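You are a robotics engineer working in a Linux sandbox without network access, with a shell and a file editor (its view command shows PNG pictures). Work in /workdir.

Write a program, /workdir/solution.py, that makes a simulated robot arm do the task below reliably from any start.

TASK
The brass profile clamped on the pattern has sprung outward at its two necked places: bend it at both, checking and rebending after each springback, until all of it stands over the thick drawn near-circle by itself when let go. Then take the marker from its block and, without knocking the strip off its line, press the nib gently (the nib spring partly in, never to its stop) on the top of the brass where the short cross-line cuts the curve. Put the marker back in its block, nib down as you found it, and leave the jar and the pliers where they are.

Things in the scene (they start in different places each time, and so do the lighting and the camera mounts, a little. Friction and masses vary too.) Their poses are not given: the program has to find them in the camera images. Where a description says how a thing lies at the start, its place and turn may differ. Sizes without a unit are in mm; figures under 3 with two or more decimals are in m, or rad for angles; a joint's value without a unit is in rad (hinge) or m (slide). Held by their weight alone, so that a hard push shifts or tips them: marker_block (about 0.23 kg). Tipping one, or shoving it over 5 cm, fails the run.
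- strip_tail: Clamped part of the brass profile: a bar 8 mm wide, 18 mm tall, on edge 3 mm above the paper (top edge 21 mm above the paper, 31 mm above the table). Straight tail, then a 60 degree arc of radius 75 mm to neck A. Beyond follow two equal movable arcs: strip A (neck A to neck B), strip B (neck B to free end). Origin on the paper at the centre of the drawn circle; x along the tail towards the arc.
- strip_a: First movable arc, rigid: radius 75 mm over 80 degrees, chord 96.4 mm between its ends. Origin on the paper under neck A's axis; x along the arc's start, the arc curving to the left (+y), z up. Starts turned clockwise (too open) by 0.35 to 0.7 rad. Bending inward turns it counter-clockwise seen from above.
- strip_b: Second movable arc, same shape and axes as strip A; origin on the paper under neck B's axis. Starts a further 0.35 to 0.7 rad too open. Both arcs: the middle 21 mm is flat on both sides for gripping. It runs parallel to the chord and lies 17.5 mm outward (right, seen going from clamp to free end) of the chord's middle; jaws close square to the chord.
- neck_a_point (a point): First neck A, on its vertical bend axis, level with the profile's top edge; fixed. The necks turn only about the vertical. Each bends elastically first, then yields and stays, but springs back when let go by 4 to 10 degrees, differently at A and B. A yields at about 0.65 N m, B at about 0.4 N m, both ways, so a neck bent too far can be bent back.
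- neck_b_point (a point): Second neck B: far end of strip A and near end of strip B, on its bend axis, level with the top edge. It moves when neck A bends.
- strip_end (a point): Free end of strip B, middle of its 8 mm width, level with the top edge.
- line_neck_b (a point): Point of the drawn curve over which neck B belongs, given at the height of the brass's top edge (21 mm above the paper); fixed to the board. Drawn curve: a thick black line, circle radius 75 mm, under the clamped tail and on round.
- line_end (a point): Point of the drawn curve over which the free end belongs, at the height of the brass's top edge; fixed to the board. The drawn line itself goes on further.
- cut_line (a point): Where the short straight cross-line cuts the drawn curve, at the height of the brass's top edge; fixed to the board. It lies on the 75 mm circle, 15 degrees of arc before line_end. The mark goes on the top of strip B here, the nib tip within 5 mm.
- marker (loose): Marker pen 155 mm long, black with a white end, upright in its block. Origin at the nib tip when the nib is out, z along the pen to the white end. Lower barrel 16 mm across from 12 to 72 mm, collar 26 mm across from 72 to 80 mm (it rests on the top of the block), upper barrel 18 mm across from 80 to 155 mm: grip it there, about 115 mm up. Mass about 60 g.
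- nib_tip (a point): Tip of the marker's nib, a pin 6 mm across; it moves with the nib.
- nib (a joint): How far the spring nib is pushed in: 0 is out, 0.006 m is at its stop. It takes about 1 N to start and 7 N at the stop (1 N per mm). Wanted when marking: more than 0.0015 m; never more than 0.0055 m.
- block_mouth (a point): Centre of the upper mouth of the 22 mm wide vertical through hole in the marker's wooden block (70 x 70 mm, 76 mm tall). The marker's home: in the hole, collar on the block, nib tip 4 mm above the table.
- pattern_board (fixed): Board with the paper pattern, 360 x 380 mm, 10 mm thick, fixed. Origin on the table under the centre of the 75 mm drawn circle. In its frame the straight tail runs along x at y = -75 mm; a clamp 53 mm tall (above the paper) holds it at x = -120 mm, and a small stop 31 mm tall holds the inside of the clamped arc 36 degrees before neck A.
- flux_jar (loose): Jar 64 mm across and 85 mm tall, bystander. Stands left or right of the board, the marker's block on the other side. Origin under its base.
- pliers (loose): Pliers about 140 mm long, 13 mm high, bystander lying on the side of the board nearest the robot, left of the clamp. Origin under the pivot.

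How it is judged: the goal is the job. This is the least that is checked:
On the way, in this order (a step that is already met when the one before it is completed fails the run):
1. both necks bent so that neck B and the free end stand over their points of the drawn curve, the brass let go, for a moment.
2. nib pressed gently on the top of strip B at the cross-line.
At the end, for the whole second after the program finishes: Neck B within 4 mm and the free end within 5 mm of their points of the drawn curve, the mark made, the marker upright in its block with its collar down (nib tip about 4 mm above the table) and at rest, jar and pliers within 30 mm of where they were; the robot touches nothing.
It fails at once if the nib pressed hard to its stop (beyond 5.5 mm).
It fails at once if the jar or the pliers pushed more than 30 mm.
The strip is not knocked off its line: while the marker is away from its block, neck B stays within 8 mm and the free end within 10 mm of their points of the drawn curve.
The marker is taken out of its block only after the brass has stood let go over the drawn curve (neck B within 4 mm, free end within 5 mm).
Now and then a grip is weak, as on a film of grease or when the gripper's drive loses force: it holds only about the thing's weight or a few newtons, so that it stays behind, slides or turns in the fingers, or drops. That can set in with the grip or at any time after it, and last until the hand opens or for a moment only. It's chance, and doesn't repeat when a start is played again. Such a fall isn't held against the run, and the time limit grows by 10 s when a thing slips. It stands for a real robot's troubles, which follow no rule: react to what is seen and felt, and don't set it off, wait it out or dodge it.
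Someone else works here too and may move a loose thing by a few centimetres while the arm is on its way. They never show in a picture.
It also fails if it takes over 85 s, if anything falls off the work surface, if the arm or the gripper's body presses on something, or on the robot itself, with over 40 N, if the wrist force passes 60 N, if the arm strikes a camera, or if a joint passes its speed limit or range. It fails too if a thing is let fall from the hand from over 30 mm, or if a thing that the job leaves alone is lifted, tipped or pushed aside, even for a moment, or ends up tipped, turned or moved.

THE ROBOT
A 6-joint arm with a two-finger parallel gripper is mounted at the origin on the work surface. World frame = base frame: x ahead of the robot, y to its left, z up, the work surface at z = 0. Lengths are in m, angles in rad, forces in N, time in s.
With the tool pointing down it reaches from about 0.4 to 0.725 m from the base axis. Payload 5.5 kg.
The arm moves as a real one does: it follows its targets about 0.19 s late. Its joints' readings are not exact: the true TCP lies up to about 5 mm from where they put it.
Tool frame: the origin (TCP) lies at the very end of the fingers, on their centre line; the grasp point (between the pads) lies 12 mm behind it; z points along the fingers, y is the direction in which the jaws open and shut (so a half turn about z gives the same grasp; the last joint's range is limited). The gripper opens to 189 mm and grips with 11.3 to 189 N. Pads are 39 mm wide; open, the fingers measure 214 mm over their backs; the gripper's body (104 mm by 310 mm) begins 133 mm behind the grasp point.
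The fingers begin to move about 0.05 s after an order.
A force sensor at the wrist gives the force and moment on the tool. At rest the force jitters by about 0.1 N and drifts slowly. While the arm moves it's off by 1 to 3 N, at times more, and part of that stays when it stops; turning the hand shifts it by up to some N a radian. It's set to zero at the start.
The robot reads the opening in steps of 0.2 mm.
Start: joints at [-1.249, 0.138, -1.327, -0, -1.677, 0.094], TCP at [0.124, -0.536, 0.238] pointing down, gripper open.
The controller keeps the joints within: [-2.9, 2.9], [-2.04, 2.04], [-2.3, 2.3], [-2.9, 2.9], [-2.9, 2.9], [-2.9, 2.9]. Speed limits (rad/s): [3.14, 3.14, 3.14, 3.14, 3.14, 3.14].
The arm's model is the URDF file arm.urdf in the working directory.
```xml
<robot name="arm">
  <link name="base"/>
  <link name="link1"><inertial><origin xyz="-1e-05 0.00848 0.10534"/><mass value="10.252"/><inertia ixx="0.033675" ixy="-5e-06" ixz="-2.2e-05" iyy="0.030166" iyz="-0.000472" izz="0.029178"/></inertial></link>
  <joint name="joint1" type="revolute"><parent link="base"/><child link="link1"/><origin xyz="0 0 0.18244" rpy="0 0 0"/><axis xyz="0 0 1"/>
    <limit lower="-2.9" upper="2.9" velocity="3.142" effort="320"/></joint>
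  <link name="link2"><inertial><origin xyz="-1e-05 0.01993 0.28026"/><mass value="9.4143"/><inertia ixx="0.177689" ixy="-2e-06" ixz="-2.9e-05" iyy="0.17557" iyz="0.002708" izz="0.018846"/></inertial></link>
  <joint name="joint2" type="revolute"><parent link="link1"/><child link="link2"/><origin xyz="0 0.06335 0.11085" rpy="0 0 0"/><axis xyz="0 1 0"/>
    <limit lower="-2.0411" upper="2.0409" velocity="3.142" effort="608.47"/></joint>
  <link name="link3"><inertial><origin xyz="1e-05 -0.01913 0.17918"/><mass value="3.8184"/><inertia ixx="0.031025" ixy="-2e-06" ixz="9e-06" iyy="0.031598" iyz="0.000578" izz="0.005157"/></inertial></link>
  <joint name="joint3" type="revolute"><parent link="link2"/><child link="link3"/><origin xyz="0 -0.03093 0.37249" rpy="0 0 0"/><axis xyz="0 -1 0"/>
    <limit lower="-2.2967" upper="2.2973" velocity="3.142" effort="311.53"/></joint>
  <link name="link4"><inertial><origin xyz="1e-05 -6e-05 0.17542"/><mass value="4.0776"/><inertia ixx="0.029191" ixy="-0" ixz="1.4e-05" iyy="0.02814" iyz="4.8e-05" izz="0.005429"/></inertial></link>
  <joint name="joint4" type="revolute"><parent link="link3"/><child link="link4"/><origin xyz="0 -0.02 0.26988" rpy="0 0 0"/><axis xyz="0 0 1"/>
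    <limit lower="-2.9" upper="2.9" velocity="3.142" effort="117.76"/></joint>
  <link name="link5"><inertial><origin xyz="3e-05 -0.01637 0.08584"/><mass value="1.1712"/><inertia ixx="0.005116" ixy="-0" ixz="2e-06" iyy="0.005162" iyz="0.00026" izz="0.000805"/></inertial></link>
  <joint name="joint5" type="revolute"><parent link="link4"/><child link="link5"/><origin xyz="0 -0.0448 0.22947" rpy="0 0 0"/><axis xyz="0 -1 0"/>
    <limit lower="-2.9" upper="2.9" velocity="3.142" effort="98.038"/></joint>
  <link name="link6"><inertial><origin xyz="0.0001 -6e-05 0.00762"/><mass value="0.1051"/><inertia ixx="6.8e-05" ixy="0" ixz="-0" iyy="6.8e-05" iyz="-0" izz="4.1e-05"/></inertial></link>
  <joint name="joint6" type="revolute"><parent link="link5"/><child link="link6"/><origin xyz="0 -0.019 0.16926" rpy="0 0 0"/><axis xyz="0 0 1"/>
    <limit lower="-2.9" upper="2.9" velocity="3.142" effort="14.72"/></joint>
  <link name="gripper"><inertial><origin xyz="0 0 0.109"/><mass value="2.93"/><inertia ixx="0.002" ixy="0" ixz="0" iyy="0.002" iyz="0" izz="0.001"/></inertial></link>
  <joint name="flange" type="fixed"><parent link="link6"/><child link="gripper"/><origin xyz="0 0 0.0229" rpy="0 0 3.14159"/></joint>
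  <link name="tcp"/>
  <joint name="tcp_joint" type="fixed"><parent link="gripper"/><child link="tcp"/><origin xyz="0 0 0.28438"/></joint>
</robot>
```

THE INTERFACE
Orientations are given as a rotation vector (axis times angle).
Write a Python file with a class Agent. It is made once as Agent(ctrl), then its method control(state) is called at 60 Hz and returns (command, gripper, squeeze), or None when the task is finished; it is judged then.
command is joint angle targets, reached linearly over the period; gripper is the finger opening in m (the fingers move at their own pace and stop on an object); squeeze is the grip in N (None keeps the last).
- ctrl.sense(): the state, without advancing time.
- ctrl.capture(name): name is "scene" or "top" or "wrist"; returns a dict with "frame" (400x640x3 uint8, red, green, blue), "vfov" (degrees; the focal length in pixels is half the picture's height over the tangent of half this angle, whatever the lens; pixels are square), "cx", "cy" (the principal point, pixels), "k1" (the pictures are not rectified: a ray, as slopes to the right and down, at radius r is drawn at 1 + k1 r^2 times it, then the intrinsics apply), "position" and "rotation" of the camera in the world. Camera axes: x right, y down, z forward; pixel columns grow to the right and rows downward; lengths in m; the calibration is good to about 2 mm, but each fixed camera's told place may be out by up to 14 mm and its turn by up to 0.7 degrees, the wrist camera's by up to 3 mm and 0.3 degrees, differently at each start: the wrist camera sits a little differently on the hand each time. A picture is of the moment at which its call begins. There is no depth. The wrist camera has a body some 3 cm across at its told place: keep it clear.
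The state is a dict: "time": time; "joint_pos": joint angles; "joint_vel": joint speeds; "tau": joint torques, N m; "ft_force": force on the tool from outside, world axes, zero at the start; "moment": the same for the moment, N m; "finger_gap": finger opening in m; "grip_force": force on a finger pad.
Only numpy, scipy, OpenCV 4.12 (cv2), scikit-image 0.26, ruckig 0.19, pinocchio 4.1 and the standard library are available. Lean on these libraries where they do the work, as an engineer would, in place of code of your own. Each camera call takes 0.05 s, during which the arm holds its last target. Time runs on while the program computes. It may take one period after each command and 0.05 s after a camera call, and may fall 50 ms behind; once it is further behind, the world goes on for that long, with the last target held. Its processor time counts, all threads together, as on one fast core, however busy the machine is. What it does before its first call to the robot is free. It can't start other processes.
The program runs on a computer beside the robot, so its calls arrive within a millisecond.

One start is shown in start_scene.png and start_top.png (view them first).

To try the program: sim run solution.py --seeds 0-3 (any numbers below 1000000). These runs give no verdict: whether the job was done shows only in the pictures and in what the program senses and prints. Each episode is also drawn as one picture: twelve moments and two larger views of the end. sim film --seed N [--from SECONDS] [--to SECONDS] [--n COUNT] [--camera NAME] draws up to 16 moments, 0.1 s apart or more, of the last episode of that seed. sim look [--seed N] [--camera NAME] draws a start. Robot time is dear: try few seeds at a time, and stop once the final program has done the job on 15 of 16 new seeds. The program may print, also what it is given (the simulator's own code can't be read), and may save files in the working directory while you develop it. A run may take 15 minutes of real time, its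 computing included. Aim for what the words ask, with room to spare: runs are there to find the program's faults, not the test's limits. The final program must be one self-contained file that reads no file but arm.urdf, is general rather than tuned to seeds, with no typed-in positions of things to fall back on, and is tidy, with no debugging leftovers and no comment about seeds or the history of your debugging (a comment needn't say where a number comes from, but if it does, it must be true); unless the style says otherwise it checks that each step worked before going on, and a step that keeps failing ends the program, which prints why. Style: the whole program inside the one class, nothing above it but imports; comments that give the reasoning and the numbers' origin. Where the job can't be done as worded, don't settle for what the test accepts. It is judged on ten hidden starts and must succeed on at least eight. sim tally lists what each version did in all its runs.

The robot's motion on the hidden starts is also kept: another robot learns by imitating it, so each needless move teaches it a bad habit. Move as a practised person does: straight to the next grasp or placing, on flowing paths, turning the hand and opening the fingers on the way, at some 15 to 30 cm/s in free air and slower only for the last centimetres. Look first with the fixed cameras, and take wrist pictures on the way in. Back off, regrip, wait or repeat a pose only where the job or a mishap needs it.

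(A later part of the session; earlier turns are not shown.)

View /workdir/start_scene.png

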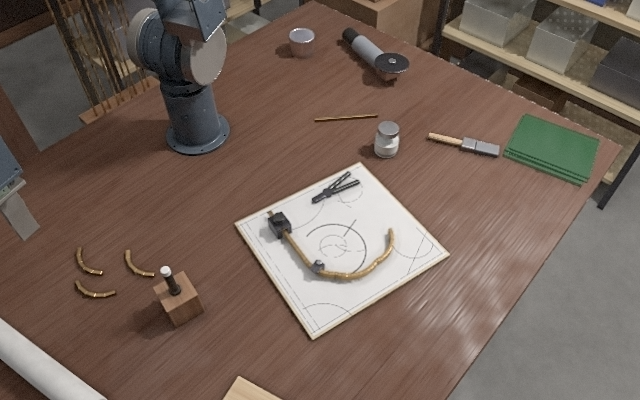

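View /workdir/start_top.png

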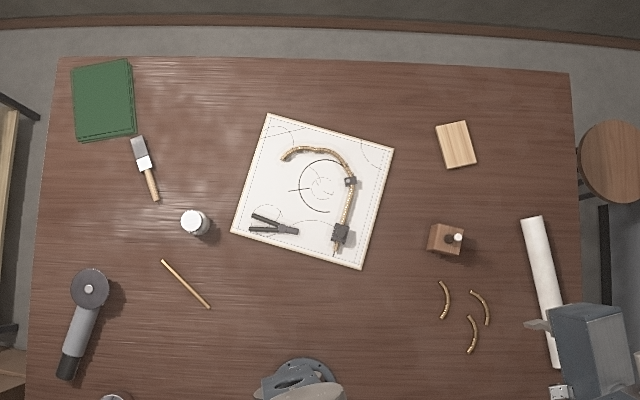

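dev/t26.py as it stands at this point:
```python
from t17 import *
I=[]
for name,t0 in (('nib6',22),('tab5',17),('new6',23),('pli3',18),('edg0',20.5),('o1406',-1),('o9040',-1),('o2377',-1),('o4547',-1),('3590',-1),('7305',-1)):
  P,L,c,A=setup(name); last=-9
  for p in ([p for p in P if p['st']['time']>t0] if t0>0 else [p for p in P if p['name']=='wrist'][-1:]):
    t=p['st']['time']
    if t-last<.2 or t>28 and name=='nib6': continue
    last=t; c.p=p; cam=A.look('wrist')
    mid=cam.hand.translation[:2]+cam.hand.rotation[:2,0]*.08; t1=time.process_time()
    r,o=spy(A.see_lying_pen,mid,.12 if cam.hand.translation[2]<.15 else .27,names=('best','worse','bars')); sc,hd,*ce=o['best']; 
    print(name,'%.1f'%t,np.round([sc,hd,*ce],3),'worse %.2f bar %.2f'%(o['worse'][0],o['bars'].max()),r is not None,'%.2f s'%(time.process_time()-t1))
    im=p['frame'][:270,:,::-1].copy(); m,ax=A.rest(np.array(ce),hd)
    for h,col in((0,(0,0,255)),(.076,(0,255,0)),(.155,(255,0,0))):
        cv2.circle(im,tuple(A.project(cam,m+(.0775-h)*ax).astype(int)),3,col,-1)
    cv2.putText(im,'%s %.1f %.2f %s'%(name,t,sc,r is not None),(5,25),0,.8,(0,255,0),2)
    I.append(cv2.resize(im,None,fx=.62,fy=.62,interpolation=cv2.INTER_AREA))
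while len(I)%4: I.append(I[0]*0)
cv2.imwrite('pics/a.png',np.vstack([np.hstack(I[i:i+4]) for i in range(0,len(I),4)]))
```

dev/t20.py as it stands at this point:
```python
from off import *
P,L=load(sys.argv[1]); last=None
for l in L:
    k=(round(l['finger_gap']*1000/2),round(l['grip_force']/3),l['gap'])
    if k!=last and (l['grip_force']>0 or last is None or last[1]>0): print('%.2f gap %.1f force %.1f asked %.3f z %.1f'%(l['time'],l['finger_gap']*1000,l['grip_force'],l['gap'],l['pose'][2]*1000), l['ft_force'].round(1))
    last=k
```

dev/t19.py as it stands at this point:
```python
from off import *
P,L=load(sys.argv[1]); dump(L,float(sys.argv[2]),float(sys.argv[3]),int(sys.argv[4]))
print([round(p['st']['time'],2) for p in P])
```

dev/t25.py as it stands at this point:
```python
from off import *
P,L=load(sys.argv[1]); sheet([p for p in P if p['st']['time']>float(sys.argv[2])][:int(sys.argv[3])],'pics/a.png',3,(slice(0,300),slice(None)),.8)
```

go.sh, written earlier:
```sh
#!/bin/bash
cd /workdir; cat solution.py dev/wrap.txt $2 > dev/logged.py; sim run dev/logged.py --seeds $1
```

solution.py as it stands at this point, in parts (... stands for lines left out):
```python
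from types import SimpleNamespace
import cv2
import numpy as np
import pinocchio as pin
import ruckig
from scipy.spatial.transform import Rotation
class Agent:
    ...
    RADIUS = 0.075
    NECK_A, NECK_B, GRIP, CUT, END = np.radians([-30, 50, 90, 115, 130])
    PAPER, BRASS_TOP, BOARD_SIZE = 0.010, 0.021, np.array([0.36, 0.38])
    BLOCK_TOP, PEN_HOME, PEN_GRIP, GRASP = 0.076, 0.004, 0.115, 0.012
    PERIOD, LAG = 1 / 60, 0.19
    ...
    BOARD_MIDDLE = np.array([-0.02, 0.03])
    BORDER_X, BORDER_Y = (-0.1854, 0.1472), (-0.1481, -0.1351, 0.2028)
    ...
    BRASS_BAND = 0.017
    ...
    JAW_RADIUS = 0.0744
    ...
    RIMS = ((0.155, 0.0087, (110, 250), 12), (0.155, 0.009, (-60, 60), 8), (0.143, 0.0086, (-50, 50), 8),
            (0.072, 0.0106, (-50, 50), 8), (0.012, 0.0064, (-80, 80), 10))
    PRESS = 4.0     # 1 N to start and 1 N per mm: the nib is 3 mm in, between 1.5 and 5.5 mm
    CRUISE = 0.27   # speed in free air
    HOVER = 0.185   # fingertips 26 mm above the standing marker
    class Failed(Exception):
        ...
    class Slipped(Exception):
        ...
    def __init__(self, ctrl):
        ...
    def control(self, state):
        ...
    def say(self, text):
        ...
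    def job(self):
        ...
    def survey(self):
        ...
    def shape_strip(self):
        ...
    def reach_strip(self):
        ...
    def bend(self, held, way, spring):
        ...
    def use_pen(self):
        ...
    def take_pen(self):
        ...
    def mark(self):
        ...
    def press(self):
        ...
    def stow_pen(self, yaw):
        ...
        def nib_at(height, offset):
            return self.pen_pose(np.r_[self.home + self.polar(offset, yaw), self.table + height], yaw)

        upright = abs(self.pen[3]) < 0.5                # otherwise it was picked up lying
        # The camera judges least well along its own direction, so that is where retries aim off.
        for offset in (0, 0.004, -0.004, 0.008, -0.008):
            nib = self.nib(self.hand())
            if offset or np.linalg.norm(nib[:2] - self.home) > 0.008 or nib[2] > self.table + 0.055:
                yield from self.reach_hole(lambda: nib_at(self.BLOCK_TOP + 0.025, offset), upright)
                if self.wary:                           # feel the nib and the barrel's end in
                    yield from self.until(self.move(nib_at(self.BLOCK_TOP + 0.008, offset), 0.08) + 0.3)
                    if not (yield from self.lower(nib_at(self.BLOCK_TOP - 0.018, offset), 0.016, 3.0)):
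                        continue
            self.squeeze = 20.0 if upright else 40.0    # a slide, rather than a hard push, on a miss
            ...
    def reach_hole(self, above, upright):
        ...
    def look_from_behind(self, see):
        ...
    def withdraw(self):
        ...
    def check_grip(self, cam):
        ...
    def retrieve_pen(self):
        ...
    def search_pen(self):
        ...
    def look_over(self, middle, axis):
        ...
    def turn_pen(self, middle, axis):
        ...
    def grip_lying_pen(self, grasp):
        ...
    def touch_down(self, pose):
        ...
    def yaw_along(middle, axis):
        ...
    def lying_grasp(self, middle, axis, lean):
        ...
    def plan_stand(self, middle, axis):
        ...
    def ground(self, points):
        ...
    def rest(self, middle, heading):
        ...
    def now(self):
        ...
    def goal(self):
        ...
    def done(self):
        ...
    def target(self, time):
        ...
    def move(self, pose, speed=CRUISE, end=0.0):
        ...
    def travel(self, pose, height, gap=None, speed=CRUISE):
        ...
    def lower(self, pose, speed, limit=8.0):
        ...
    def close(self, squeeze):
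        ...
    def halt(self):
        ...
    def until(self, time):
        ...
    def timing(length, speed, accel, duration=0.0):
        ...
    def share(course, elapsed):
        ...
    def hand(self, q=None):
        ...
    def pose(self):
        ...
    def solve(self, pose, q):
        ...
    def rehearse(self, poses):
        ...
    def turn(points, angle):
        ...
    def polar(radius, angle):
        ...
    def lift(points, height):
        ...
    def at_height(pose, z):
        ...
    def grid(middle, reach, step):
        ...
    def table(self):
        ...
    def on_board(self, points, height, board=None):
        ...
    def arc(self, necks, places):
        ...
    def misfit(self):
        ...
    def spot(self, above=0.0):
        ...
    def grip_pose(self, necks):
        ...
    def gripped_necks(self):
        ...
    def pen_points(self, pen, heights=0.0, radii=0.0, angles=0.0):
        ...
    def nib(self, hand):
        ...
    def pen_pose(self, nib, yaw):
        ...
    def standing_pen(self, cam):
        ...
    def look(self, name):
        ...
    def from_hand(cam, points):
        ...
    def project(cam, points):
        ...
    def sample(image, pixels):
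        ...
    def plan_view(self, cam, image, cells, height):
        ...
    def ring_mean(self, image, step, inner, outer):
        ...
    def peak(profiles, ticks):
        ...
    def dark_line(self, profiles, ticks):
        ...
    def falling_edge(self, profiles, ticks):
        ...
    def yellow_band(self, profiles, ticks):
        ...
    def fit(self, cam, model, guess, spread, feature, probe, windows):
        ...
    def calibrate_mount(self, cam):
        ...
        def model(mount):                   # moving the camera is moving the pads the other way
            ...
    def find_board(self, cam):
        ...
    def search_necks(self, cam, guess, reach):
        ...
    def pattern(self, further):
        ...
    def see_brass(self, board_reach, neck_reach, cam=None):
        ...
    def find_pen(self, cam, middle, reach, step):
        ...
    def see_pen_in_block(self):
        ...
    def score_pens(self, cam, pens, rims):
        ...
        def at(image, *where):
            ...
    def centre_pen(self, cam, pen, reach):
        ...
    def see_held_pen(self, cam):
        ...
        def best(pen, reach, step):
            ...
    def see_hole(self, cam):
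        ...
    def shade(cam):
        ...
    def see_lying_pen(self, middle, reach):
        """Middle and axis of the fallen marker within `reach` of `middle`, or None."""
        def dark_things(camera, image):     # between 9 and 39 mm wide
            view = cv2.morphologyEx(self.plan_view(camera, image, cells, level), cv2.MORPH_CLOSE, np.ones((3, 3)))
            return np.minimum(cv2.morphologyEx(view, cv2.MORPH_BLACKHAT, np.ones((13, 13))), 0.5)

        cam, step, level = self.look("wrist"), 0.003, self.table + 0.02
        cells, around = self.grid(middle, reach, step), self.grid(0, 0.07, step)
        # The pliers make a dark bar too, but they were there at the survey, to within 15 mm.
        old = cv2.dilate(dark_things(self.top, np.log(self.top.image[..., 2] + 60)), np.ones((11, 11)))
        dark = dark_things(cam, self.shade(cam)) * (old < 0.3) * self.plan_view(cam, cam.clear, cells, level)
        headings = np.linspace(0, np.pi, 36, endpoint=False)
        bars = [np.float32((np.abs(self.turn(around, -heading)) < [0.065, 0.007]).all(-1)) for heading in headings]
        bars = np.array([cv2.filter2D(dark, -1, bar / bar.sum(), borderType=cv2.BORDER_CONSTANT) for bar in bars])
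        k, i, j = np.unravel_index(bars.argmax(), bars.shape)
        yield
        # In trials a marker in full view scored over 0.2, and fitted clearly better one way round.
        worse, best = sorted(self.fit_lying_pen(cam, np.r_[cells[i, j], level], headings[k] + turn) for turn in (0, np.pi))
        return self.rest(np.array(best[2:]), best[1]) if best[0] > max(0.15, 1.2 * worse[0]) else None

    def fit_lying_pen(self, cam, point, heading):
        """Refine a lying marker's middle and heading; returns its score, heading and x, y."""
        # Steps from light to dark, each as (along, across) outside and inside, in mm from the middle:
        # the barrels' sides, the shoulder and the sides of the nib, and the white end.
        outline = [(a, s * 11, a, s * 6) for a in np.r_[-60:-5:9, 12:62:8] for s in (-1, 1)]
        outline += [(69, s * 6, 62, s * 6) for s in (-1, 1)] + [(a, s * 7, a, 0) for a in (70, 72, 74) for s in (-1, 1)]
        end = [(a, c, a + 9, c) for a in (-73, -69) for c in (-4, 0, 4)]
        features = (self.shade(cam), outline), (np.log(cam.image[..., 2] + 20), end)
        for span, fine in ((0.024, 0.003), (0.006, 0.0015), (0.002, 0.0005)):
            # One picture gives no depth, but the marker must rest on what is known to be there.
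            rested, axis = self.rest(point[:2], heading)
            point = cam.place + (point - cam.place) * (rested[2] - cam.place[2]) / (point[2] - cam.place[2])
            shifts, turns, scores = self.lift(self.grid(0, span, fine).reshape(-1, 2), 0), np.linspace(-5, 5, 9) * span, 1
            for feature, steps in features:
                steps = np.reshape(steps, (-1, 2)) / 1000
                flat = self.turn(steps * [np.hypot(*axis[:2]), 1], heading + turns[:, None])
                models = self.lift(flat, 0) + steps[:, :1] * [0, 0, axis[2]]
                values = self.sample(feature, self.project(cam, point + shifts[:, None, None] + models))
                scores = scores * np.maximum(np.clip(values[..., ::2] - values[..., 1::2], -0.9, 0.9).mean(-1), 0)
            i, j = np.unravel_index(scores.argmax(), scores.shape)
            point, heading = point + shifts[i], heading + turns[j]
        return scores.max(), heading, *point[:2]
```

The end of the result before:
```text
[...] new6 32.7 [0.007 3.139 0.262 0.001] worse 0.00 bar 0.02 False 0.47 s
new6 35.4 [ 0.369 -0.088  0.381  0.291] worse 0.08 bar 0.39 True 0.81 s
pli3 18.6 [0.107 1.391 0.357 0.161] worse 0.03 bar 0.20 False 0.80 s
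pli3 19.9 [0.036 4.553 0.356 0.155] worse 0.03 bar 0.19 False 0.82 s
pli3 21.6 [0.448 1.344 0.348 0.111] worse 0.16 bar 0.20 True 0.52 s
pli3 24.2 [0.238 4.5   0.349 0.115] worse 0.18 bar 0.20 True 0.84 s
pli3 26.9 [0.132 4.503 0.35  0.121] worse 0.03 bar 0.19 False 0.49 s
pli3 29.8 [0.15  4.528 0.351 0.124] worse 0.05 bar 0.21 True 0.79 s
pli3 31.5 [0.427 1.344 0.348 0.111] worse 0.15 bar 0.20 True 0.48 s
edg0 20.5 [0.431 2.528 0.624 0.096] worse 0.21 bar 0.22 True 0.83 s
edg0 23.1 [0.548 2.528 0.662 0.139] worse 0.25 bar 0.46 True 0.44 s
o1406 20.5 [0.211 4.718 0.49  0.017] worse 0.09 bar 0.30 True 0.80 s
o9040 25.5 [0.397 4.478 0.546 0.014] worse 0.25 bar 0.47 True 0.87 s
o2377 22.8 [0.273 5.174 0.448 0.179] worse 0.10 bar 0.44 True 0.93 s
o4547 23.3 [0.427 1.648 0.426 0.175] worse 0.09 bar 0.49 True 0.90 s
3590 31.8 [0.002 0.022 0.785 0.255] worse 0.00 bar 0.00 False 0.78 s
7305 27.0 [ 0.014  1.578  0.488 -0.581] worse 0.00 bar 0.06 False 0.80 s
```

```bash
cd /workdir && python - <<'E'
s=open('solution.py').read()
def rep(a,b):
    global s
    assert s.count(a)==1,(s.count(a),a); s=s.replace(a,b)
rep("* (old < 0.3) *","* np.where(old < 0.3, 1, 0.25) *")
rep('''        for span, fine in ((0.024, 0.003), (0.006, 0.0015), (0.002, 0.0005)):
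            # One''','''        for span, fine, turn in (((0.048, 0.009), 0.003, 0.12), (0.006, 0.0015, 0.04), (0.002, 0.0005, 0.012)):
            # One''')
rep('''            shifts, turns, scores = self.lift(self.grid(0, span, fine).reshape(-1, 2), 0), np.linspace(-5, 5, 9) * span, 1
''','''            shifts = self.lift(self.turn(self.grid(0, span, fine).reshape(-1, 2), heading), 0)
            turns, scores = np.linspace(-turn, turn, 9), 1
''')
open('solution.py','w').write(s)
E
python dev/t26.py; dev/go.sh 6 dev/h_drop.txt
```

```text
nib6 22.9 [0.256 1.194 0.529 0.314] worse 0.05 bar 0.39 True 0.83 s
nib6 24.9 [0.348 4.372 0.533 0.323] worse 0.24 bar 0.41 True 0.51 s
nib6 25.4 [0.333 4.373 0.533 0.323] worse 0.22 bar 0.41 True 0.49 s
nib6 27.2 [0.213 1.212 0.529 0.313] worse 0.01 bar 0.35 True 0.81 s
tab5 17.1 [ 0.306  6.139  0.398 -0.318] worse 0.07 bar 0.35 True 0.81 s
tab5 19.3 [ 0.121  6.162  0.448 -0.09 ] worse 0.02 bar 0.08 False 0.46 s
tab5 21.7 [ 0.067  2.948  0.409 -0.321] worse 0.05 bar 0.36 False 0.78 s
tab5 23.4 [ 0.268  6.11   0.401 -0.318] worse 0.03 bar 0.22 True 0.73 s
tab5 25.3 [ 0.223  6.099  0.402 -0.317] worse 0.09 bar 0.42 True 0.77 s
tab5 28.1 [0.263 4.531 0.392 0.101] worse 0.24 bar 0.10 False 0.82 s
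new6 23.6 [0.409 6.226 0.383 0.289] worse 0.08 bar 0.42 True 0.83 s
new6 26.0 [ 0.054  4.484  0.548 -0.061] worse 0.03 bar 0.03 False 0.47 s
new6 28.4 [ 0.392 -0.066  0.383  0.289] worse 0.07 bar 0.37 True 0.86 s
new6 30.3 [0.322 6.23  0.384 0.289] worse 0.08 bar 0.37 True 0.76 s
new6 32.7 [0.243 4.827 0.354 0.127] worse 0.21 bar 0.09 False 0.43 s
new6 35.4 [ 0.368 -0.09   0.381  0.292] worse 0.08 bar 0.39 True 0.73 s
pli3 18.6 [0.13  4.508 0.349 0.116] worse 0.11 bar 0.22 False 0.85 s
pli3 19.9 [0.137 4.337 0.343 0.12 ] worse 0.11 bar 0.26 False 0.78 s
pli3 21.6 [0.447 1.348 0.348 0.111] worse 0.15 bar 0.27 True 0.43 s
pli3 24.2 [0.338 1.36  0.347 0.103] worse 0.24 bar 0.22 True 0.79 s
pli3 26.9 [0.395 1.341 0.347 0.109] worse 0.16 bar 0.26 True 0.48 s
pli3 29.8 [0.408 1.326 0.348 0.114] worse 0.18 bar 0.28 True 0.79 s
pli3 31.5 [0.427 1.339 0.347 0.111] worse 0.15 bar 0.27 True 0.48 s
edg0 20.5 [0.43  2.531 0.623 0.096] worse 0.21 bar 0.28 True 0.75 s
edg0 23.1 [0.545 2.528 0.662 0.139] worse 0.25 bar 0.47 True 0.48 s
o1406 20.5 [ 0.305  4.722  0.489 -0.027] worse 0.17 bar 0.33 True 0.80 s
o9040 25.5 [0.398 4.478 0.546 0.014] worse 0.25 bar 0.47 True 0.67 s
o2377 22.8 [0.273 5.167 0.448 0.179] worse 0.10 bar 0.44 True 0.78 s
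o4547 23.3 [0.426 1.651 0.426 0.174] worse 0.09 bar 0.49 True 0.79 s
3590 31.8 [0.032 0.374 0.661 0.467] worse 0.01 bar 0.03 False 0.69 s
7305 27.0 [ 0.014  1.589  0.487 -0.581] worse 0.00 bar 0.06 False 0.80 s
seed 6: ran (36.67 s, 0.1 s of it while the program computed)
  peaks (forces smoothed over 0.04 s; joint_speed as a share of its limit): {'wrist_N': 15.92, 'joint_speed': 0.35}
  printed:
    LOG 2377
      8.3 s  let go: neck B 2.4 mm and the end 9.5 mm off
     11.2 s  let go: neck B 0.6 mm and the end 1.6 mm off
     15.4 s  the grip on the marker has lost its force
     26.1 s  marked with 3.7 N
     28.9 s  the grip on the marker has lost its force
     35.4 s  finished
seed 6 drawn, picture: /workdir/pics/film_36_6.png
1 run
```

```bash
cd /workdir && python - <<'E'
s=open('solution.py').read()
def rep(a,b):
    global s
    assert s.count(a)==1,(s.count(a),a); s=s.replace(a,b)
rep('''bars.shape)
        yield
''','''bars.shape)
        if bars.max() < 0.15:
            return None
        yield
''')
open('solution.py','w').write(s)
E
python dev/t20.py 2377 | tail -32; python dev/t19.py 2377 15 22 15; python dev/t19.py 2377 28.5 35 15
```

```text
8.93 gap 9.5 force 74.9 asked 0.000 z 17.7 [-1.3  6.4  0.2]
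8.95 gap 9.3 force 69.3 asked 0.000 z 17.7 [-1.6  5.4  1.4]
8.97 gap 9.3 force 67.3 asked 0.000 z 17.7 [-0.9  4.6  0.4]
9.38 gap 9.3 force 67.6 asked 0.000 z 18.7 [  3.4 -14.1  -2.8]
10.20 gap 9.3 force 67.9 asked 0.056 z 19.3 [-1.   8.6 -2.8]
10.27 gap 10.7 force 3.1 asked 0.056 z 19.3 [ 0.6  5.3 -2. ]
10.28 gap 12.8 force 2.1 asked 0.056 z 19.3 [ 1.9  3.9 -0.9]
10.30 gap 15.9 force 1.9 asked 0.056 z 19.3 [ 1.1  2.7 -1.2]
10.32 gap 19.6 force 1.7 asked 0.056 z 19.3 [ 0.8  2.  -0.2]
10.33 gap 23.7 force 1.4 asked 0.056 z 19.3 [0.1 1.3 0.5]
10.35 gap 27.9 force 0.9 asked 0.056 z 19.3 [-1.1  0.6  0.2]
10.37 gap 32.4 force 0.2 asked 0.056 z 19.3 [-0.6  0.5  0.3]
10.38 gap 37.2 force 0.0 asked 0.056 z 19.3 [-0.7 -0.4  0. ]
14.48 gap 18.0 force 0.9 asked 0.000 z 107.9 [-0.8  0.4 -0.1]
14.50 gap 17.3 force 40.1 asked 0.000 z 107.9 [-0.3 -0.5  1. ]
15.42 gap 17.3 force 29.8 asked 0.000 z 180.6 [-0.3  0.2  0.9]
15.43 gap 17.5 force 16.5 asked 0.000 z 183.2 [-0.5  0.2  0.1]
15.45 gap 17.7 force 9.2 asked 0.000 z 185.6 [-1.  -0.1  0.2]
15.47 gap 17.7 force 6.9 asked 0.000 z 187.9 [-0.8  0.1  0.4]
15.53 gap 17.3 force 41.2 asked 0.000 z 195.6 [-1.3  0.2 -0.2]
15.55 gap 17.3 force 40.0 asked 0.000 z 197.1 [-0.8 -0.3  0.6]
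19.15 gap 17.5 force 19.9 asked 0.000 z 166.6 [-0.7 -0.1 -0.5]
20.03 gap 17.5 force 20.0 asked 0.070 z 113.6 [-0.3 -0.1 -0.7]
20.10 gap 18.6 force 0.0 asked 0.070 z 112.8 [-0.5 -0.5 -0.1]
21.08 gap 17.7 force 8.9 asked 0.000 z 107.4 [-0.4 -0.5 -0.3]
21.10 gap 17.3 force 40.0 asked 0.000 z 107.5 [ 0.2 -0.7 -0.3]
28.42 gap 17.5 force 19.8 asked 0.000 z 204.1 [-0.5 -0.2 -0.6]
28.95 gap 17.7 force 10.8 asked 0.000 z 177.1 [-0.8  0.5 -1.8]
28.97 gap 17.7 force 7.0 asked 0.000 z 175.1 [-0.8 -0.  -0.9]
29.05 gap 17.5 force 20.1 asked 0.000 z 168.5 [-2.3 -2.  -5.4]
34.20 gap 17.5 force 20.0 asked 0.070 z 115.5 [-0.8 -0.6 -1.3]
34.27 gap 18.6 force 0.0 asked 0.070 z 114.7 [-0.3 -0.6 -0.5]
15.00 [429.1 389.5 113.2] 28.1 [ 2.7  2.5 30.2] [-1.6 -1.1 -2.5] [-0.12  0.08 -0.01] 17.3 40
15.30 [430.7 391.1 160.9] 28.1 [ 1.2  0.8 36.9] [-0.9 -0.5 -1.5] [-0.02  0.02 -0.02] 17.3 40
15.55 [430.6 390.6 197.1] 28.2 [ 2.  -2.9  9.9] [-0.8 -0.3  0.6] [-0.05  0.05 -0.02] 17.3 40
15.85 [431.9 388.3 205.9] 28.1 [ 0.7 -0.5  1.1] [-0.5 -0.4 -0.7] [-0.06  0.03 -0.02] 17.3 40
16.10 [432.5 388.2 208.3] 28.1 [-1.9  2.8 -1.3] [-1.8 -0.8 -0.2] [-0.13  0.13 -0.03] 17.3 40
16.40 [432.  389.7 208.1] 28.0 [-1.5  1.3 -1. ] [-0.4 -0.5 -0.6] [-0.06 -0.01 -0.02] 17.3 40
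16.65 [430.4 390.5 207.6] 28.0 [-2.2 -1.2 -2.8] [-0.5 -0.8 -0.8] [-0.07  0.04 -0.01] 17.3 40
16.90 [428.9 390.  200.9] 28.1 [-0.7 -0.7 -9. ] [-0.3  0.1 -0.3] [-0.02 -0.   -0.02] 17.3 40
17.15 [428.2 389.4 192.9] 28.1 [-0.  -0.1 -1. ] [-0.6 -0.2 -1. ] [-0.04  0.01 -0.02] 17.3 40
17.40 [428.2 389.3 192. ] 28.1 [-0.  -0.  -1.7] [-0.7 -0.1 -0.5] [-0.04  0.   -0.01] 17.3 40
17.65 [428.1 389.3 189.2] 28.1 [ 0.  -0.  -2.9] [-0.9 -0.3 -0.7] [-0.04  0.   -0.02] 17.3 40
17.90 [428.1 389.3 185.3] 28.1 [ 0.   0.  -2.9] [-0.5 -0.6 -0.3] [-0.04  0.   -0.02] 17.3 40
18.15 [428.1 389.3 181.3] 28.1 [ 0.  -0.  -2.9] [-0.4 -0.5 -0.7] [-0.05  0.01 -0.02] 17.3 40
18.40 [428.1 389.3 177.3] 28.1 [ 0. -0. -3.] [-0.4 -0.4 -0.3] [-0.04  0.01 -0.02] 17.3 40
18.65 [428.1 389.3 173.4] 28.1 [ 0. -0. -3.] [-0.5 -0.4 -0.6] [-0.04  0.01 -0.02] 17.3 40
18.90 [428.2 389.4 169.5] 28.1 [-0.1 -0.1 -3.1] [-0.4 -0.1 -0.4] [ 0.07 -0.14 -0.03] 17.3 40
19.15 [428.2 389.4 166.6] 28.1 [-0.1 -0.1 -0.7] [-0.7 -0.1 -0.5] [ 0.03 -0.06 -0.01] 17.5 20
19.40 [428.2 389.4 164.3] 28.1 [ -0.1  -0.1 -12.7] [-0.6 -0.3  0.8] [-0.03 -0.02 -0.02] 17.5 20
19.65 [428.5 389.7 144.7] 28.1 [ -0.4  -0.4 -22.7] [-0.5  0.3  0.6] [-0.05  0.01 -0.02] 17.5 20
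19.90 [428.1 389.3 118.5] 28.1 [-0.  -0.  -6.6] [-0.5 -0.3 -2.4] [ 0.01 -0.05 -0.02] 17.5 20
20.15 [428.2 389.3 112.5] 28.0 [-0.  -0.  -0.6] [-0.5 -0.2  0.2] [-0.03  0.01 -0.02] 27.7 0
20.45 [428.  389.2 110.7] 28.1 [0.7 0.4 1.2] [-0.5  0.1  0.4] [-0.04  0.02 -0.03] 88.7 0
20.75 [426.4 389.8 108.3] 28.1 [ 0.9 -0.9 -1. ] [-0.9 -0.2  0.3] [-0.08  0.04 -0.03] 75.9 0
21.00 [426.2 389.7 107.2] 28.1 [ 1.1 -0.8  0.6] [-1.1 -0.1  0.1] [-0.04  0.06 -0.02] 20.2 0
21.30 [427.1 389.  107.6] 28.1 [ 0.2 -0.2  0.7] [-0.5 -0.2 -0.7] [-0.07  0.04 -0.02] 17.3 40
21.55 [426.  387.6 109.6] 28.1 [ 2.4  2.2 24.2] [-0.8 -1.  -3.7] [-0.03 -0.02 -0.01] 17.3 40
21.85 [427.6 389.3 155.3] 28.1 [ 0.8  0.5 35.9] [-0.4  0.1  1.6] [-0.04  0.02 -0.02] 17.3 40
[0.0, 0.15, 3.77, 8.23, 11.07, 12.52, 13.07, 13.85, 14.57, 15.18, 15.78, 16.25, 20.35, 20.57, 21.17, 21.78, 23.17, 23.52, 26.55, 27.8, 28.25, 29.3, 30.47, 35.2]
28.50 [425.8 387.9 204. ] 28.1 [-0.7 -0.5 -1.1] [-0.7 -0.3 -1.1] [-0.05  0.06 -0.02] 17.5 20
28.75 [426.4 388.7 199.7] 28.1 [ -1.3  -1.3 -20.1] [-0.1  0.4  0.8] [-0.02 -0.   -0.01] 17.5 20
29.00 [425.4 387.8 171.2] 28.1 [-0.3 -0.3  5.9] [-1.1 -0.1 -2.8] [-0.06 -0.01 -0.03] 17.8 5
29.25 [423.6 385.8 171.8] 28.1 [1.4 1.6 5.3] [-0.8 -0.5 -0.7] [ 0.02 -0.07 -0.02] 17.5 20
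29.55 [424.8 387.1 176.4] 28.1 [0.3 0.4 5. ] [-0.6 -0.1 -1.2] [-0.05  0.03 -0.02] 17.5 20
29.80 [425.  387.3 189.2] 28.1 [ 0.1  0.1 17.5] [-0.5 -0.9 -1.9] [-0.06  0.05 -0.02] 17.5 20
30.05 [425.4 387.8 209.4] 28.1 [-0.3 -0.3  1.4] [-0.5 -0.1  0.1] [-0.05  0.04 -0.03] 17.5 20
30.30 [424.8 387.9 211.6] 28.1 [ 0.3 -0.5 -0.8] [-0.7 -0.6 -0.7] [-0.06  0.03 -0.01] 17.5 20
30.60 [424.5 388.  210.9] 28.1 [ 0.5 -0.6 -0.1] [-0.8 -0.2 -0.7] [-0.06  0.02 -0.01] 17.5 20
30.85 [424.5 388.  210.8] 28.1 [-1.  -1.5 -6.4] [-0.6 -0.2 -0.7] [-0.04  0.02 -0.02] 17.5 20
31.10 [423.9 387.4 200.6] 28.1 [-0.4 -0.9 -6.8] [-0.5 -0.5 -1.4] [-0.06  0.02 -0.03] 17.5 20
31.35 [423.3 386.7 194.5] 28.1 [ 0.1 -0.3 -0.7] [-0.8 -0.2 -0.9] [-0.07  0.03 -0.01] 17.5 20
31.60 [423.3 386.7 193.7] 28.1 [ 0.2 -0.2 -2. ] [-0.9 -0.3 -0.6] [-0.05  0.03 -0.03] 17.5 20
31.85 [423.4 386.5 190.6] 28.1 [ 0.1 -0.1 -2.9] [-0.6 -0.3 -0.7] [-0.05  0.03 -0.02] 17.5 20
32.10 [423.5 386.4 186.7] 28.1 [-0.   0.1 -2.9] [-0.5 -0.1 -0.3] [-0.06  0.03 -0.02] 17.5 20
32.35 [423.5 386.4 182.6] 28.1 [-0.   0.  -2.9] [-0.6 -0.4 -0. ] [-0.05  0.03 -0.03] 17.5 20
32.60 [423.5 386.4 178.7] 28.1 [-0.   0.1 -3. ] [-0.8 -0.1 -0.6] [-0.07  0.02 -0.02] 17.5 20
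32.85 [423.5 386.4 174.7] 28.1 [-0.1  0.  -3. ] [-0.6  0.2 -0.5] [-0.05  0.03 -0.02] 17.5 20
33.10 [423.5 386.4 170.8] 28.1 [-0.1  0.  -3. ] [-0.5 -0.2 -0.6] [-0.05  0.02 -0.02] 17.5 20
33.35 [423.5 386.4 168.4] 28.1 [-0.1  0.  -0.7] [-0.6 -0.3 -0.6] [-0.07  0.02 -0.02] 17.5 20
33.60 [423.7 386.6 164.8] 28.1 [ -0.2  -0.1 -15.2] [-0.9 -0.4  1. ] [-0.05  0.03 -0.02] 17.5 20
33.85 [423.9 386.8 142.7] 28.1 [ -0.5  -0.4 -22.2] [-0.1 -0.3 -0.4] [-0.07  0.02 -0.01] 17.5 20
34.10 [423.5 386.4 118.6] 28.1 [-0.   0.1 -4.8] [-0.6 -0.5 -1.9] [-0.06  0.03 -0.02] 17.5 20
34.35 [423.6 386.5 114.3] 28.1 [-0.1 -0.  -0.5] [-0.5 -0.3  0.1] [-0.04  0.03 -0.01] 36.1 0
34.60 [423.6 386.5 114. ] 28.1 [-0.1 -0.   5.4] [-0.5 -0.3  0.1] [-0.05  0.02 -0.03] 69.6 0
34.85 [421.2 383.9 123.5] 28.1 [ 2.3  2.6 34.1] [-0.8 -0.4 -2.8] [-0.06  0.03 -0.02] 70.0 0
[0.0, 0.15, 3.77, 8.23, 11.07, 12.52, 13.07, 13.85, 14.57, 15.18, 15.78, 16.25, 20.35, 20.57, 21.17, 21.78, 23.17, 23.52, 26.55, 27.8, 28.25, 29.3, 30.47, 35.2]
```

```bash
cd /workdir && python - <<'E'
s=open('solution.py').read()
def rep(a,b):
    global s
    assert s.count(a)==1,(s.count(a),a); s=s.replace(a,b)
rep('''nib[2] > self.table + 0.055:
                yield from self.reach_hole(lambda: nib_at(self.BLOCK_TOP + 0.025, offset), upright)
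                if self.wary:                           # feel the nib and the barrel's end in
                    yield from self.until(self.move(nib_at(self.BLOCK_TOP + 0.008, offset), 0.08) + 0.3)
                    if not (yield from self.lower(nib_at(self.BLOCK_TOP - 0.018, offset), 0.016, 3.0)):
                        continue
''','''nib[2] > self.table + self.BLOCK_TOP:
                yield from self.reach_hole(lambda: nib_at(self.BLOCK_TOP + 0.025, offset), upright)
                if self.wary:
                    yield from self.until(self.move(nib_at(self.BLOCK_TOP + 0.008, offset), 0.08) + 0.3)
            entered = nib_at(self.BLOCK_TOP - 0.018, offset)    # the nib and the barrel's end are in
            if self.wary and self.goal[2] > entered[2] and not (yield from self.lower(entered, 0.016, 3.0)):
                continue
''')
open('solution.py','w').write(s)
E
dev/go.sh 6 dev/h_drop.txt
```

```text
seed 6: ran (50.0 s, 0.5 s of it while the program computed)
  peaks (forces smoothed over 0.04 s; joint_speed as a share of its limit): {'wrist_N': 27.46, 'joint_speed': 0.52}
  printed:
    LOG 2377
      8.4 s  let go: neck B 2.3 mm and the end 9.4 mm off
     11.2 s  let go: neck B 0.6 mm and the end 1.6 mm off
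     19.5 s  marked with 3.7 N
     20.8 s  the grip on the marker has lost its force
     21.2 s  the marker has left the fingers
     48.7 s  finished
seed 6 drawn, picture: /workdir/pics/film_37_6.png
1 run
```

```bash
cd /workdir && python dev/t19.py 2377 24 49 15; python dev/t25.py 2377 22 15; sim film --seed 6 --from 24 --to 50 --n 16
```

View /workdir/pics/a.png

```text
24.01 [403.7 218.3 215.8] 40.8 [ 49.8  10.3 -10.9] [-0.8  0.3  0.7] [-0.06  0.16 -0.03] 44.0 0
24.26 [459. 230. 190.] 57.2 [ 34.1   6.5 -30.5] [ 0.9 -0.4  0.8] [-0.   -0.19 -0.01] 44.0 0
24.51 [489.2 236.8 153.7] 65.5 [  8.1   0.5 -13.6] [-0.1 -0.1 -2. ] [-0.03 -0.06 -0.03] 44.0 0
24.76 [496.5 238.2 142.7] 66.7 [ 0.8 -0.9 -2.7] [-0.7 -0.6 -0.3] [-0.06  0.03 -0.03] 44.0 0
25.13 [497.2 237.5 140. ] 66.7 [ 2.3  4.8 -1.3] [-0.4 -0.3  1.1] [-0.05  0.02 -0.03] 44.0 0
25.38 [501.8 249.  133.1] 66.6 [13.3 29.  -3.6] [-0.8 -2.5  0.8] [-0.24  0.07 -0.03] 44.0 0
25.63 [520.5 288.8 123.9] 66.7 [14.1 33.8 -5.9] [-1.6 -1.5 -0.3] [-0.01  0.01 -0.02] 44.0 0
25.88 [538.7 330.7 112.7] 66.8 [ 8.7 21.1 -6.5] [0.1 0.5 0.3] [ 0.23 -0.1  -0.03] 44.0 0
26.13 [545.4 349.1  97.5] 66.9 [  2.8   4.5 -15.8] [-2.3 -1.4 -1.5] [ 0.01  0.15 -0.04] 44.0 0
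26.38 [550.5 355.   77.9] 66.9 [ -2.3  -1.4 -21.2] [-0.9 -0.1 -0.5] [ 0.12 -0.03 -0.02] 44.0 0
26.63 [548.8 354.   50.8] 66.9 [ -0.7  -0.4 -19.1] [-0.5 -0.1  0.2] [ 0.1  -0.03 -0.03] 44.0 0
26.88 [548.3 353.7  25.4] 66.9 [ -0.2  -0.1 -14.6] [-0.1 -0.9 -0.2] [ 0.11 -0.05 -0.04] 44.0 0
27.13 [548.1 353.5  11.3] 66.9 [ 0.1  0.1 -1.5] [-0.3 -0.4 -0.5] [ 0.11 -0.03 -0.02] 44.0 0
27.38 [548.3 353.6   9.6] 66.9 [-0.1 -0.1 -2. ] [-0.8 -0.6  0.4] [ 0.09 -0.05 -0.03] 44.0 0
27.63 [548.2 353.6   6.8] 66.9 [-0.  -0.  -2.2] [-0.3 -0.6  0.2] [ 0.1  -0.04 -0.01] 44.0 0
27.88 [548.2 353.5   3.8] 66.9 [-0.  -0.  -2.2] [-0.6 -0.6  0.1] [ 0.11 -0.04 -0.03] 44.0 0
28.13 [548.2 353.6   0.7] 66.9 [ 0.  -0.  -2.2] [-0.7 -0.3  0.2] [ 0.1  -0.03 -0.02] 44.0 0
28.38 [548.2 353.6  -0.4] 66.9 [-0.  -0.   1.5] [-3.8 -2.8 17.3] [-0.4   1.39  0.08] 44.0 9
28.63 [547.7 353.9  -0.4] 66.9 [ 0.4 -0.3  1.6] [-14.2   4.1  18.7] [1.74 4.54 0.03] 37.6 9
28.88 [547.7 354.1  -0.4] 67.0 [ 0.5 -0.6  2.5] [-5.3  1.6 14.6] [ 0.91  1.49 -0.05] 17.3 63
29.13 [545.1 352.    0.7] 66.9 [ 3.1  1.5 29.9] [-1.7  1.3 -5. ] [ 0.59  0.05 -0.09] 17.3 60
29.38 [546.  352.5  42.1] 66.9 [ 5.  -5.4 43.6] [-0.2 -0.  -1.8] [ 0.2  -0.11 -0.03] 17.3 60
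29.63 [552.8 338.7  89.3] 69.9 [ 14.9 -30.   20.4] [-0.6  1.3  0.7] [ 0.34  0.04 -0.05] 17.3 60
29.88 [574.1 298.9 110.2] 76.8 [ 13.5 -36.1  -0.2] [-1.7  0.3  0.1] [ 0.06  0.14 -0.04] 17.3 60
30.13 [594.7 251.1 111.9] 84.7 [ 12.2 -32.7  -1.9] [-0.7 -0.9 -1.3] [ 0.06  0.04 -0.03] 17.3 60
30.38 [611.2 212.6 110.7] 91.1 [  3.2 -11.3 -12.3] [-0.4 -2.7  0.2] [-0.23 -0.03 -0.02] 17.3 60
30.63 [615.8 202.8  95. ] 93.1 [ -1.4  -1.6 -21.6] [-0.6 -1.2  0.2] [-0.06  0.02 -0.04] 17.3 60
30.88 [614.8 201.5  67.9] 93.2 [ -0.4  -0.3 -19.5] [-0.4 -1.5 -0.9] [-0.03  0.03 -0.04] 17.3 60
31.13 [614.5 201.2  42. ] 93.2 [ -0.2   0.  -17.8] [-0.4 -1.3 -1.2] [-0.03  0.04 -0.02] 17.3 60
31.38 [614.2 201.1  22.6] 93.2 [ 0.2  0.1 -3.2] [-0.7 -0.7 -2. ] [-0.03  0.04 -0.03] 17.3 60
31.63 [614.5 201.2  19.7] 93.2 [-0.1  0.  -1.7] [-0.6 -0.8 -0.5] [-0.02  0.04 -0.03] 17.3 60
31.88 [614.5 201.2  17.2] 93.2 [-0.1  0.  -2.2] [-0.5 -0.5 -0.3] [-0.03  0.03 -0.03] 17.3 60
32.13 [614.4 201.2  14.2] 93.2 [-0.   0.  -2.2] [-0.4 -0.6 -0.4] [-0.04  0.03 -0.04] 17.3 60
32.38 [614.4 201.2  11.2] 93.2 [-0.   0.  -2.2] [-0.6 -0.6  0.8] [-0.06  0.06 -0.03] 17.3 60
32.63 [614.5 201.3  10.7] 93.2 [-0.2 -0.   1.8] [-3.8  1.6 10.9] [ 0.19  1.01 -0.15] 17.3 60
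32.88 [614.6 201.2  10.6] 93.2 [-0.2 -0.   1.8] [-0.6 -0.6  0.6] [-0.08  0.05 -0.02] 37.8 0
33.13 [613.3 200.7  10.6] 93.2 [1.1 0.5 8.9] [-0.1 -0.3  0. ] [-0.03 -0.03 -0.03] 44.0 0
33.38 [611.4 199.9  26.8] 93.2 [ 3.   1.3 38.1] [-1.  -0.7 -2.5] [-0.05  0.01 -0.04] 44.0 0
33.63 [613.5 200.8  80.2] 92.1 [ 0.7  2.4 41.5] [-1.4 -0.1  0.1] [-0.05  0.02 -0.01] 44.0 0
33.88 [614.4 201.9 125.9] 81.0 [-0.4  7.1 14.1] [ 0.1 -1.2  2.4] [-0.09  0.02 -0.01] 44.0 0
34.13 [614.2 207.6 139.4] 60.4 [-0.6  8.   0.6] [-0.4 -0.7  0.1] [-0.06  0.04 -0.02] 44.0 0
34.38 [614.2 214.4 142.4] 37.8 [-1.   7.9 -2.4] [-0.3 -0.1  0.2] [-0.05  0.06 -0.01] 44.0 0
34.63 [613.9 221.  142.5] 15.0 [-1.   7.9 -2.5] [-0.3  0.2 -0.2] [-0.04  0.05 -0.03] 44.0 0
34.88 [613.6 227.6 142.5] -7.7 [-1.1  8.  -2.5] [-0.3  1.2  0.3] [-0.04  0.06 -0.01] 44.0 0
35.13 [613.2 234.3 142.5] -30.5 [-1.1  7.9 -2.5] [-0.2  0.5  0.1] [-0.04  0.04 -0.01] 44.0 0
35.38 [612.9 240.9 142.5] -53.2 [-1.1  7.9 -2.5] [ 0.4 -0.1 -0.3] [-0.04  0.04 -0.  ] 44.0 0
35.63 [612.6 247.1 142.5] -74.3 [-1.1  6.1 -2.5] [-0.3  0.1  0.3] [-0.01  0.04 -0.01] 44.0 0
35.88 [612.4 250.2 142.5] -85.0 [-0.9  3.5 -2.5] [-0.1  0.2  0. ] [-0.03  0.03 -0.02] 44.0 0
36.27 [611.6 253.  140.5] -86.8 [-0.1  0.6 -0.5] [ 0.1 -0.2 -0.2] [-0.03  0.03  0.  ] 44.0 0
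36.52 [610.3 254.8 138.9] -86.9 [  2.1 -12.   -4.2] [-0.2  0.3  0.4] [ 0.1   0.08 -0.  ] 44.0 0
36.77 [611.5 235.7 128.8] -86.8 [  3.5 -22.9  -8.8] [-0.1 -0.1  1.1] [ 0.55  0.03 -0.  ] 44.0 0
37.02 [613.1 207.9 113.4] -86.6 [  3.5 -14.6  -7.2] [0.4 0.6 0.1] [1.55 0.08 0.01] 44.0 0
37.27 [615.  195.5  98.8] -86.6 [  1.7  -3.2 -17. ] [-0.2  0.2 -1.4] [1.98 0.11 0.02] 44.0 0
37.52 [617.8 193.8  77.1] -86.6 [ -1.1  -1.5 -20.4] [-0.1 -0.1 -0.2] [1.91 0.14 0.02] 44.0 0
37.77 [617.2 192.4  50.8] -86.6 [ -0.5  -0.1 -17.6] [ 0.4 -0.3 -0.5] [1.93 0.14 0.  ] 44.0 0
38.02 [617.  191.9  33. ] -86.5 [-0.3  0.4 -2.9] [-0.2  0.1 -0.8] [1.99 0.13 0.  ] 44.0 0
38.27 [617.1 192.1  30.5] -86.5 [-0.4  0.2 -2.1] [ 0.1 -0.1 -0. ] [1.92 0.12 0.01] 44.0 0
38.52 [617.1 192.   28. ] -86.5 [-0.4  0.3 -2.6] [-0.2 -0.   0. ] [ 1.92  0.13 -0.  ] 44.0 0
38.77 [617.1 191.9  25. ] -86.5 [-0.5  0.4 -2.6] [ 0.2 -0.1  0. ] [1.92 0.12 0.01] 44.0 0
39.02 [617.2 191.9  22. ] -86.5 [-0.5  0.4 -2.6] [ 0.1  0.  -0.1] [1.93 0.13 0.  ] 44.0 0
39.27 [617.1 192.   19.8] -86.5 [-0.4  0.3  1.6] [ 0.6 -0.2 13.1] [-0.13 -0.01  0.17] 44.0 7
39.52 [617.1 192.   19.8] -86.5 [-0.4  0.3  1.6] [ 0.7 -0.2 13.5] [-0.12  0.02  0.15] 44.0 7
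39.77 [616.8 192.   19.8] -86.6 [-0.2  0.3  1.6] [ 2.3 -0.2 11.8] [ 0.11 -0.58  0.38] 17.1 70
40.02 [616.7 191.9  19.8] -86.6 [-0.   0.4 16.6] [4.8 2.1 9.4] [ 1.16 -1.15  0.73] 17.1 68
40.27 [614.  190.8  45.6] -86.6 [ 1.8  2.4 46.3] [-0.1 -0.4 -2.2] [2.22 0.1  0.01] 17.1 60
40.52 [610.9 198.9 107.7] -85.9 [-12.   12.5  51.1] [ 2.   0.1 -1.8] [2.05 0.04 0.06] 17.1 60
40.77 [593.4 222.4 174. ] -84.0 [-19.8  16.3  26.1] [-0.6 -1.3  0.9] [ 1.17  0.24 -0.03] 17.1 60
41.02 [567.7 247.8 203.9] -81.4 [-19.3  18.2   1. ] [1.  0.1 0.6] [0.49 0.12 0.01] 17.1 60
41.27 [541.8 274.5 207.6] -78.7 [-18.7  18.7  -2.7] [ 0.1 -0.7 -0.4] [-0.3  -0.01 -0.01] 17.1 60
41.52 [515.9 301.5 207.5] -76.0 [-18.1  18.9  -2.6] [-0.1  0.  -0.7] [-1.11 -0.21  0.01] 17.1 60
41.77 [491.9 329.2 207.3] -73.5 [-19.4  18.5  -2.4] [ 0.8  0.2 -0.3] [-1.89 -0.59 -0.05] 17.1 60
42.02 [467.6 356.6 209. ] -70.9 [-20.3  18.3  -4.1] [-0.6 -0.9  0.1] [-2.45 -0.76  0.01] 17.1 60
42.27 [443.7 382.2 208.3] -68.5 [-12.3   9.9  -3.4] [-0.6  0.5 -1.3] [-2.99 -1.07  0.03] 17.1 60
42.57 [432.6 393.  207.2] -67.7 [-1.8 -0.3 -2.3] [-0.   0.3 -1.2] [-3.12 -1.21  0.02] 17.1 60
42.82 [430.6 392.8 204.1] -67.7 [  0.2  -0.1 -10.4] [0.5 0.  0.1] [-3.03 -1.21 -0.03] 17.1 60
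43.07 [430.1 393.1 192. ] -67.7 [ 0.7 -0.4 -4.2] [-0.3  0.2 -1.1] [-3.2  -1.25 -0.01] 17.1 60
43.32 [430.7 393.3 188.9] -67.8 [ 0.1 -0.6 -1. ] [-0.1 -0.1 -0.2] [-3.11 -1.23 -0.  ] 17.1 60
43.57 [431.  393.3 187.9] -67.8 [-0.2 -0.6 -3.2] [ 0.2  0.3 -0.2] [-3.1  -1.21 -0.  ] 17.1 60
43.82 [431.  393.2 184.2] -67.8 [-0.2 -0.5 -3.5] [ 0.  -0.1 -0.4] [-3.11 -1.2   0.  ] 17.1 60
44.07 [430.9 392.8 179.8] -67.8 [-0.1 -0.1 -3.1] [ 0.2  0.1 -0.6] [-3.11 -1.22  0.  ] 17.1 60
44.32 [430.9 392.7 175.7] -67.8 [-0.1  0.  -3. ] [-0.2 -0.1 -0.6] [-3.1  -1.22 -0.  ] 17.1 60
44.57 [430.9 392.6 171.7] -67.8 [-0.1  0.1 -3. ] [-0.2  0.2 -0.3] [-3.1  -1.21 -0.  ] 17.1 60
44.82 [430.9 392.6 167.7] -67.8 [-0.1  0.1 -2.9] [ 0.3 -0.  -0.3] [-3.11 -1.21 -0.  ] 17.1 60
45.07 [430.9 392.6 163.7] -67.8 [-0.1  0.1 -1.8] [-0.   0.1 -0.6] [-3.12 -1.23 -0.  ] 17.1 60
45.32 [430.9 392.6 162. ] -67.8 [-0.1  0.1 -1.6] [-0.   0.1 -0.1] [-3.1  -1.21 -0.  ] 17.3 40
45.57 [431.2 392.7 154.2] -67.8 [ -0.4  -0.  -18.5] [-0.1  0.6  1. ] [-2.96 -1.17 -0.01] 17.3 40
45.82 [431.  392.5 127.5] -67.8 [ -0.3   0.2 -17.6] [-0.5  0.9  0.1] [-2.98 -1.19 -0.04] 17.3 40
46.07 [430.8 392.6 110.5] -67.8 [0.  0.2 1.5] [ 1.2  4.5 24.2] [ 3.35  0.93 -0.65] 17.3 40
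46.32 [430.9 392.3 109.5] -67.8 [-0.1  0.4  2.6] [ 0.1 -0.1  0.5] [-2.92 -1.16 -0.01] 62.3 0
46.57 [430.9 392.3 112.7] -67.9 [-0.1  0.4 19.4] [ 0.  -0.3 -1.1] [-3.07 -1.23 -0.03] 70.0 0
46.82 [428.4 391.7 142.4] -67.8 [ 2.4  1.  31.7] [-0.1 -0.1  0.1] [-2.95 -1.16  0.01] 70.0 0
47.07 [430.3 391.7 176.3] -67.7 [0.5 1.  8.2] [0.2 0.4 2.5] [-2.73 -1.1  -0.03] 70.0 0
47.32 [429.5 394.  185.7] -67.8 [ 1.3 -1.4 -1.2] [-0.7  0.3  0.7] [-2.76 -1.07  0.02] 70.0 0
47.57 [427.9 393.9 184.6] -67.6 [ 3.1 -1.6 -0.1] [-0.  -0.5 -0. ] [-2.69 -1.09 -0.01] 70.0 0
47.82 [426.2 393.5 183.2] -67.4 [ 4.9 -1.6  1.3] [ 0.5 -0.1  0.5] [-2.   -0.83 -0.  ] 70.0 0
48.07 [425.9 392.1 182.5] -67.5 [ 5.3 -0.6  2.1] [ 0.4  0.1 -2.4] [-1.38 -0.54  0.02] 70.0 0
48.32 [428.8 393.3 185.7] -67.6 [ 2.6 -2.  -1.2] [-1.   1.3 -0.2] [-0.32 -0.11  0.  ] 70.0 0
48.62 [430.4 393.1 186.5] -67.7 [ 0.9 -1.8 -2. ] [-0.2  0.7 -0.3] [-0.05  0.03 -0.  ] 70.0 0
[0.0, 0.2, 3.82, 8.28, 11.12, 12.57, 13.12, 13.9, 14.62, 15.23, 16.62, 16.97, 19.92, 21.1, 21.58, 23.17, 24.81, 36.08, 42.48, 48.53]
picture: /workdir/pics/part_0_6.png
```

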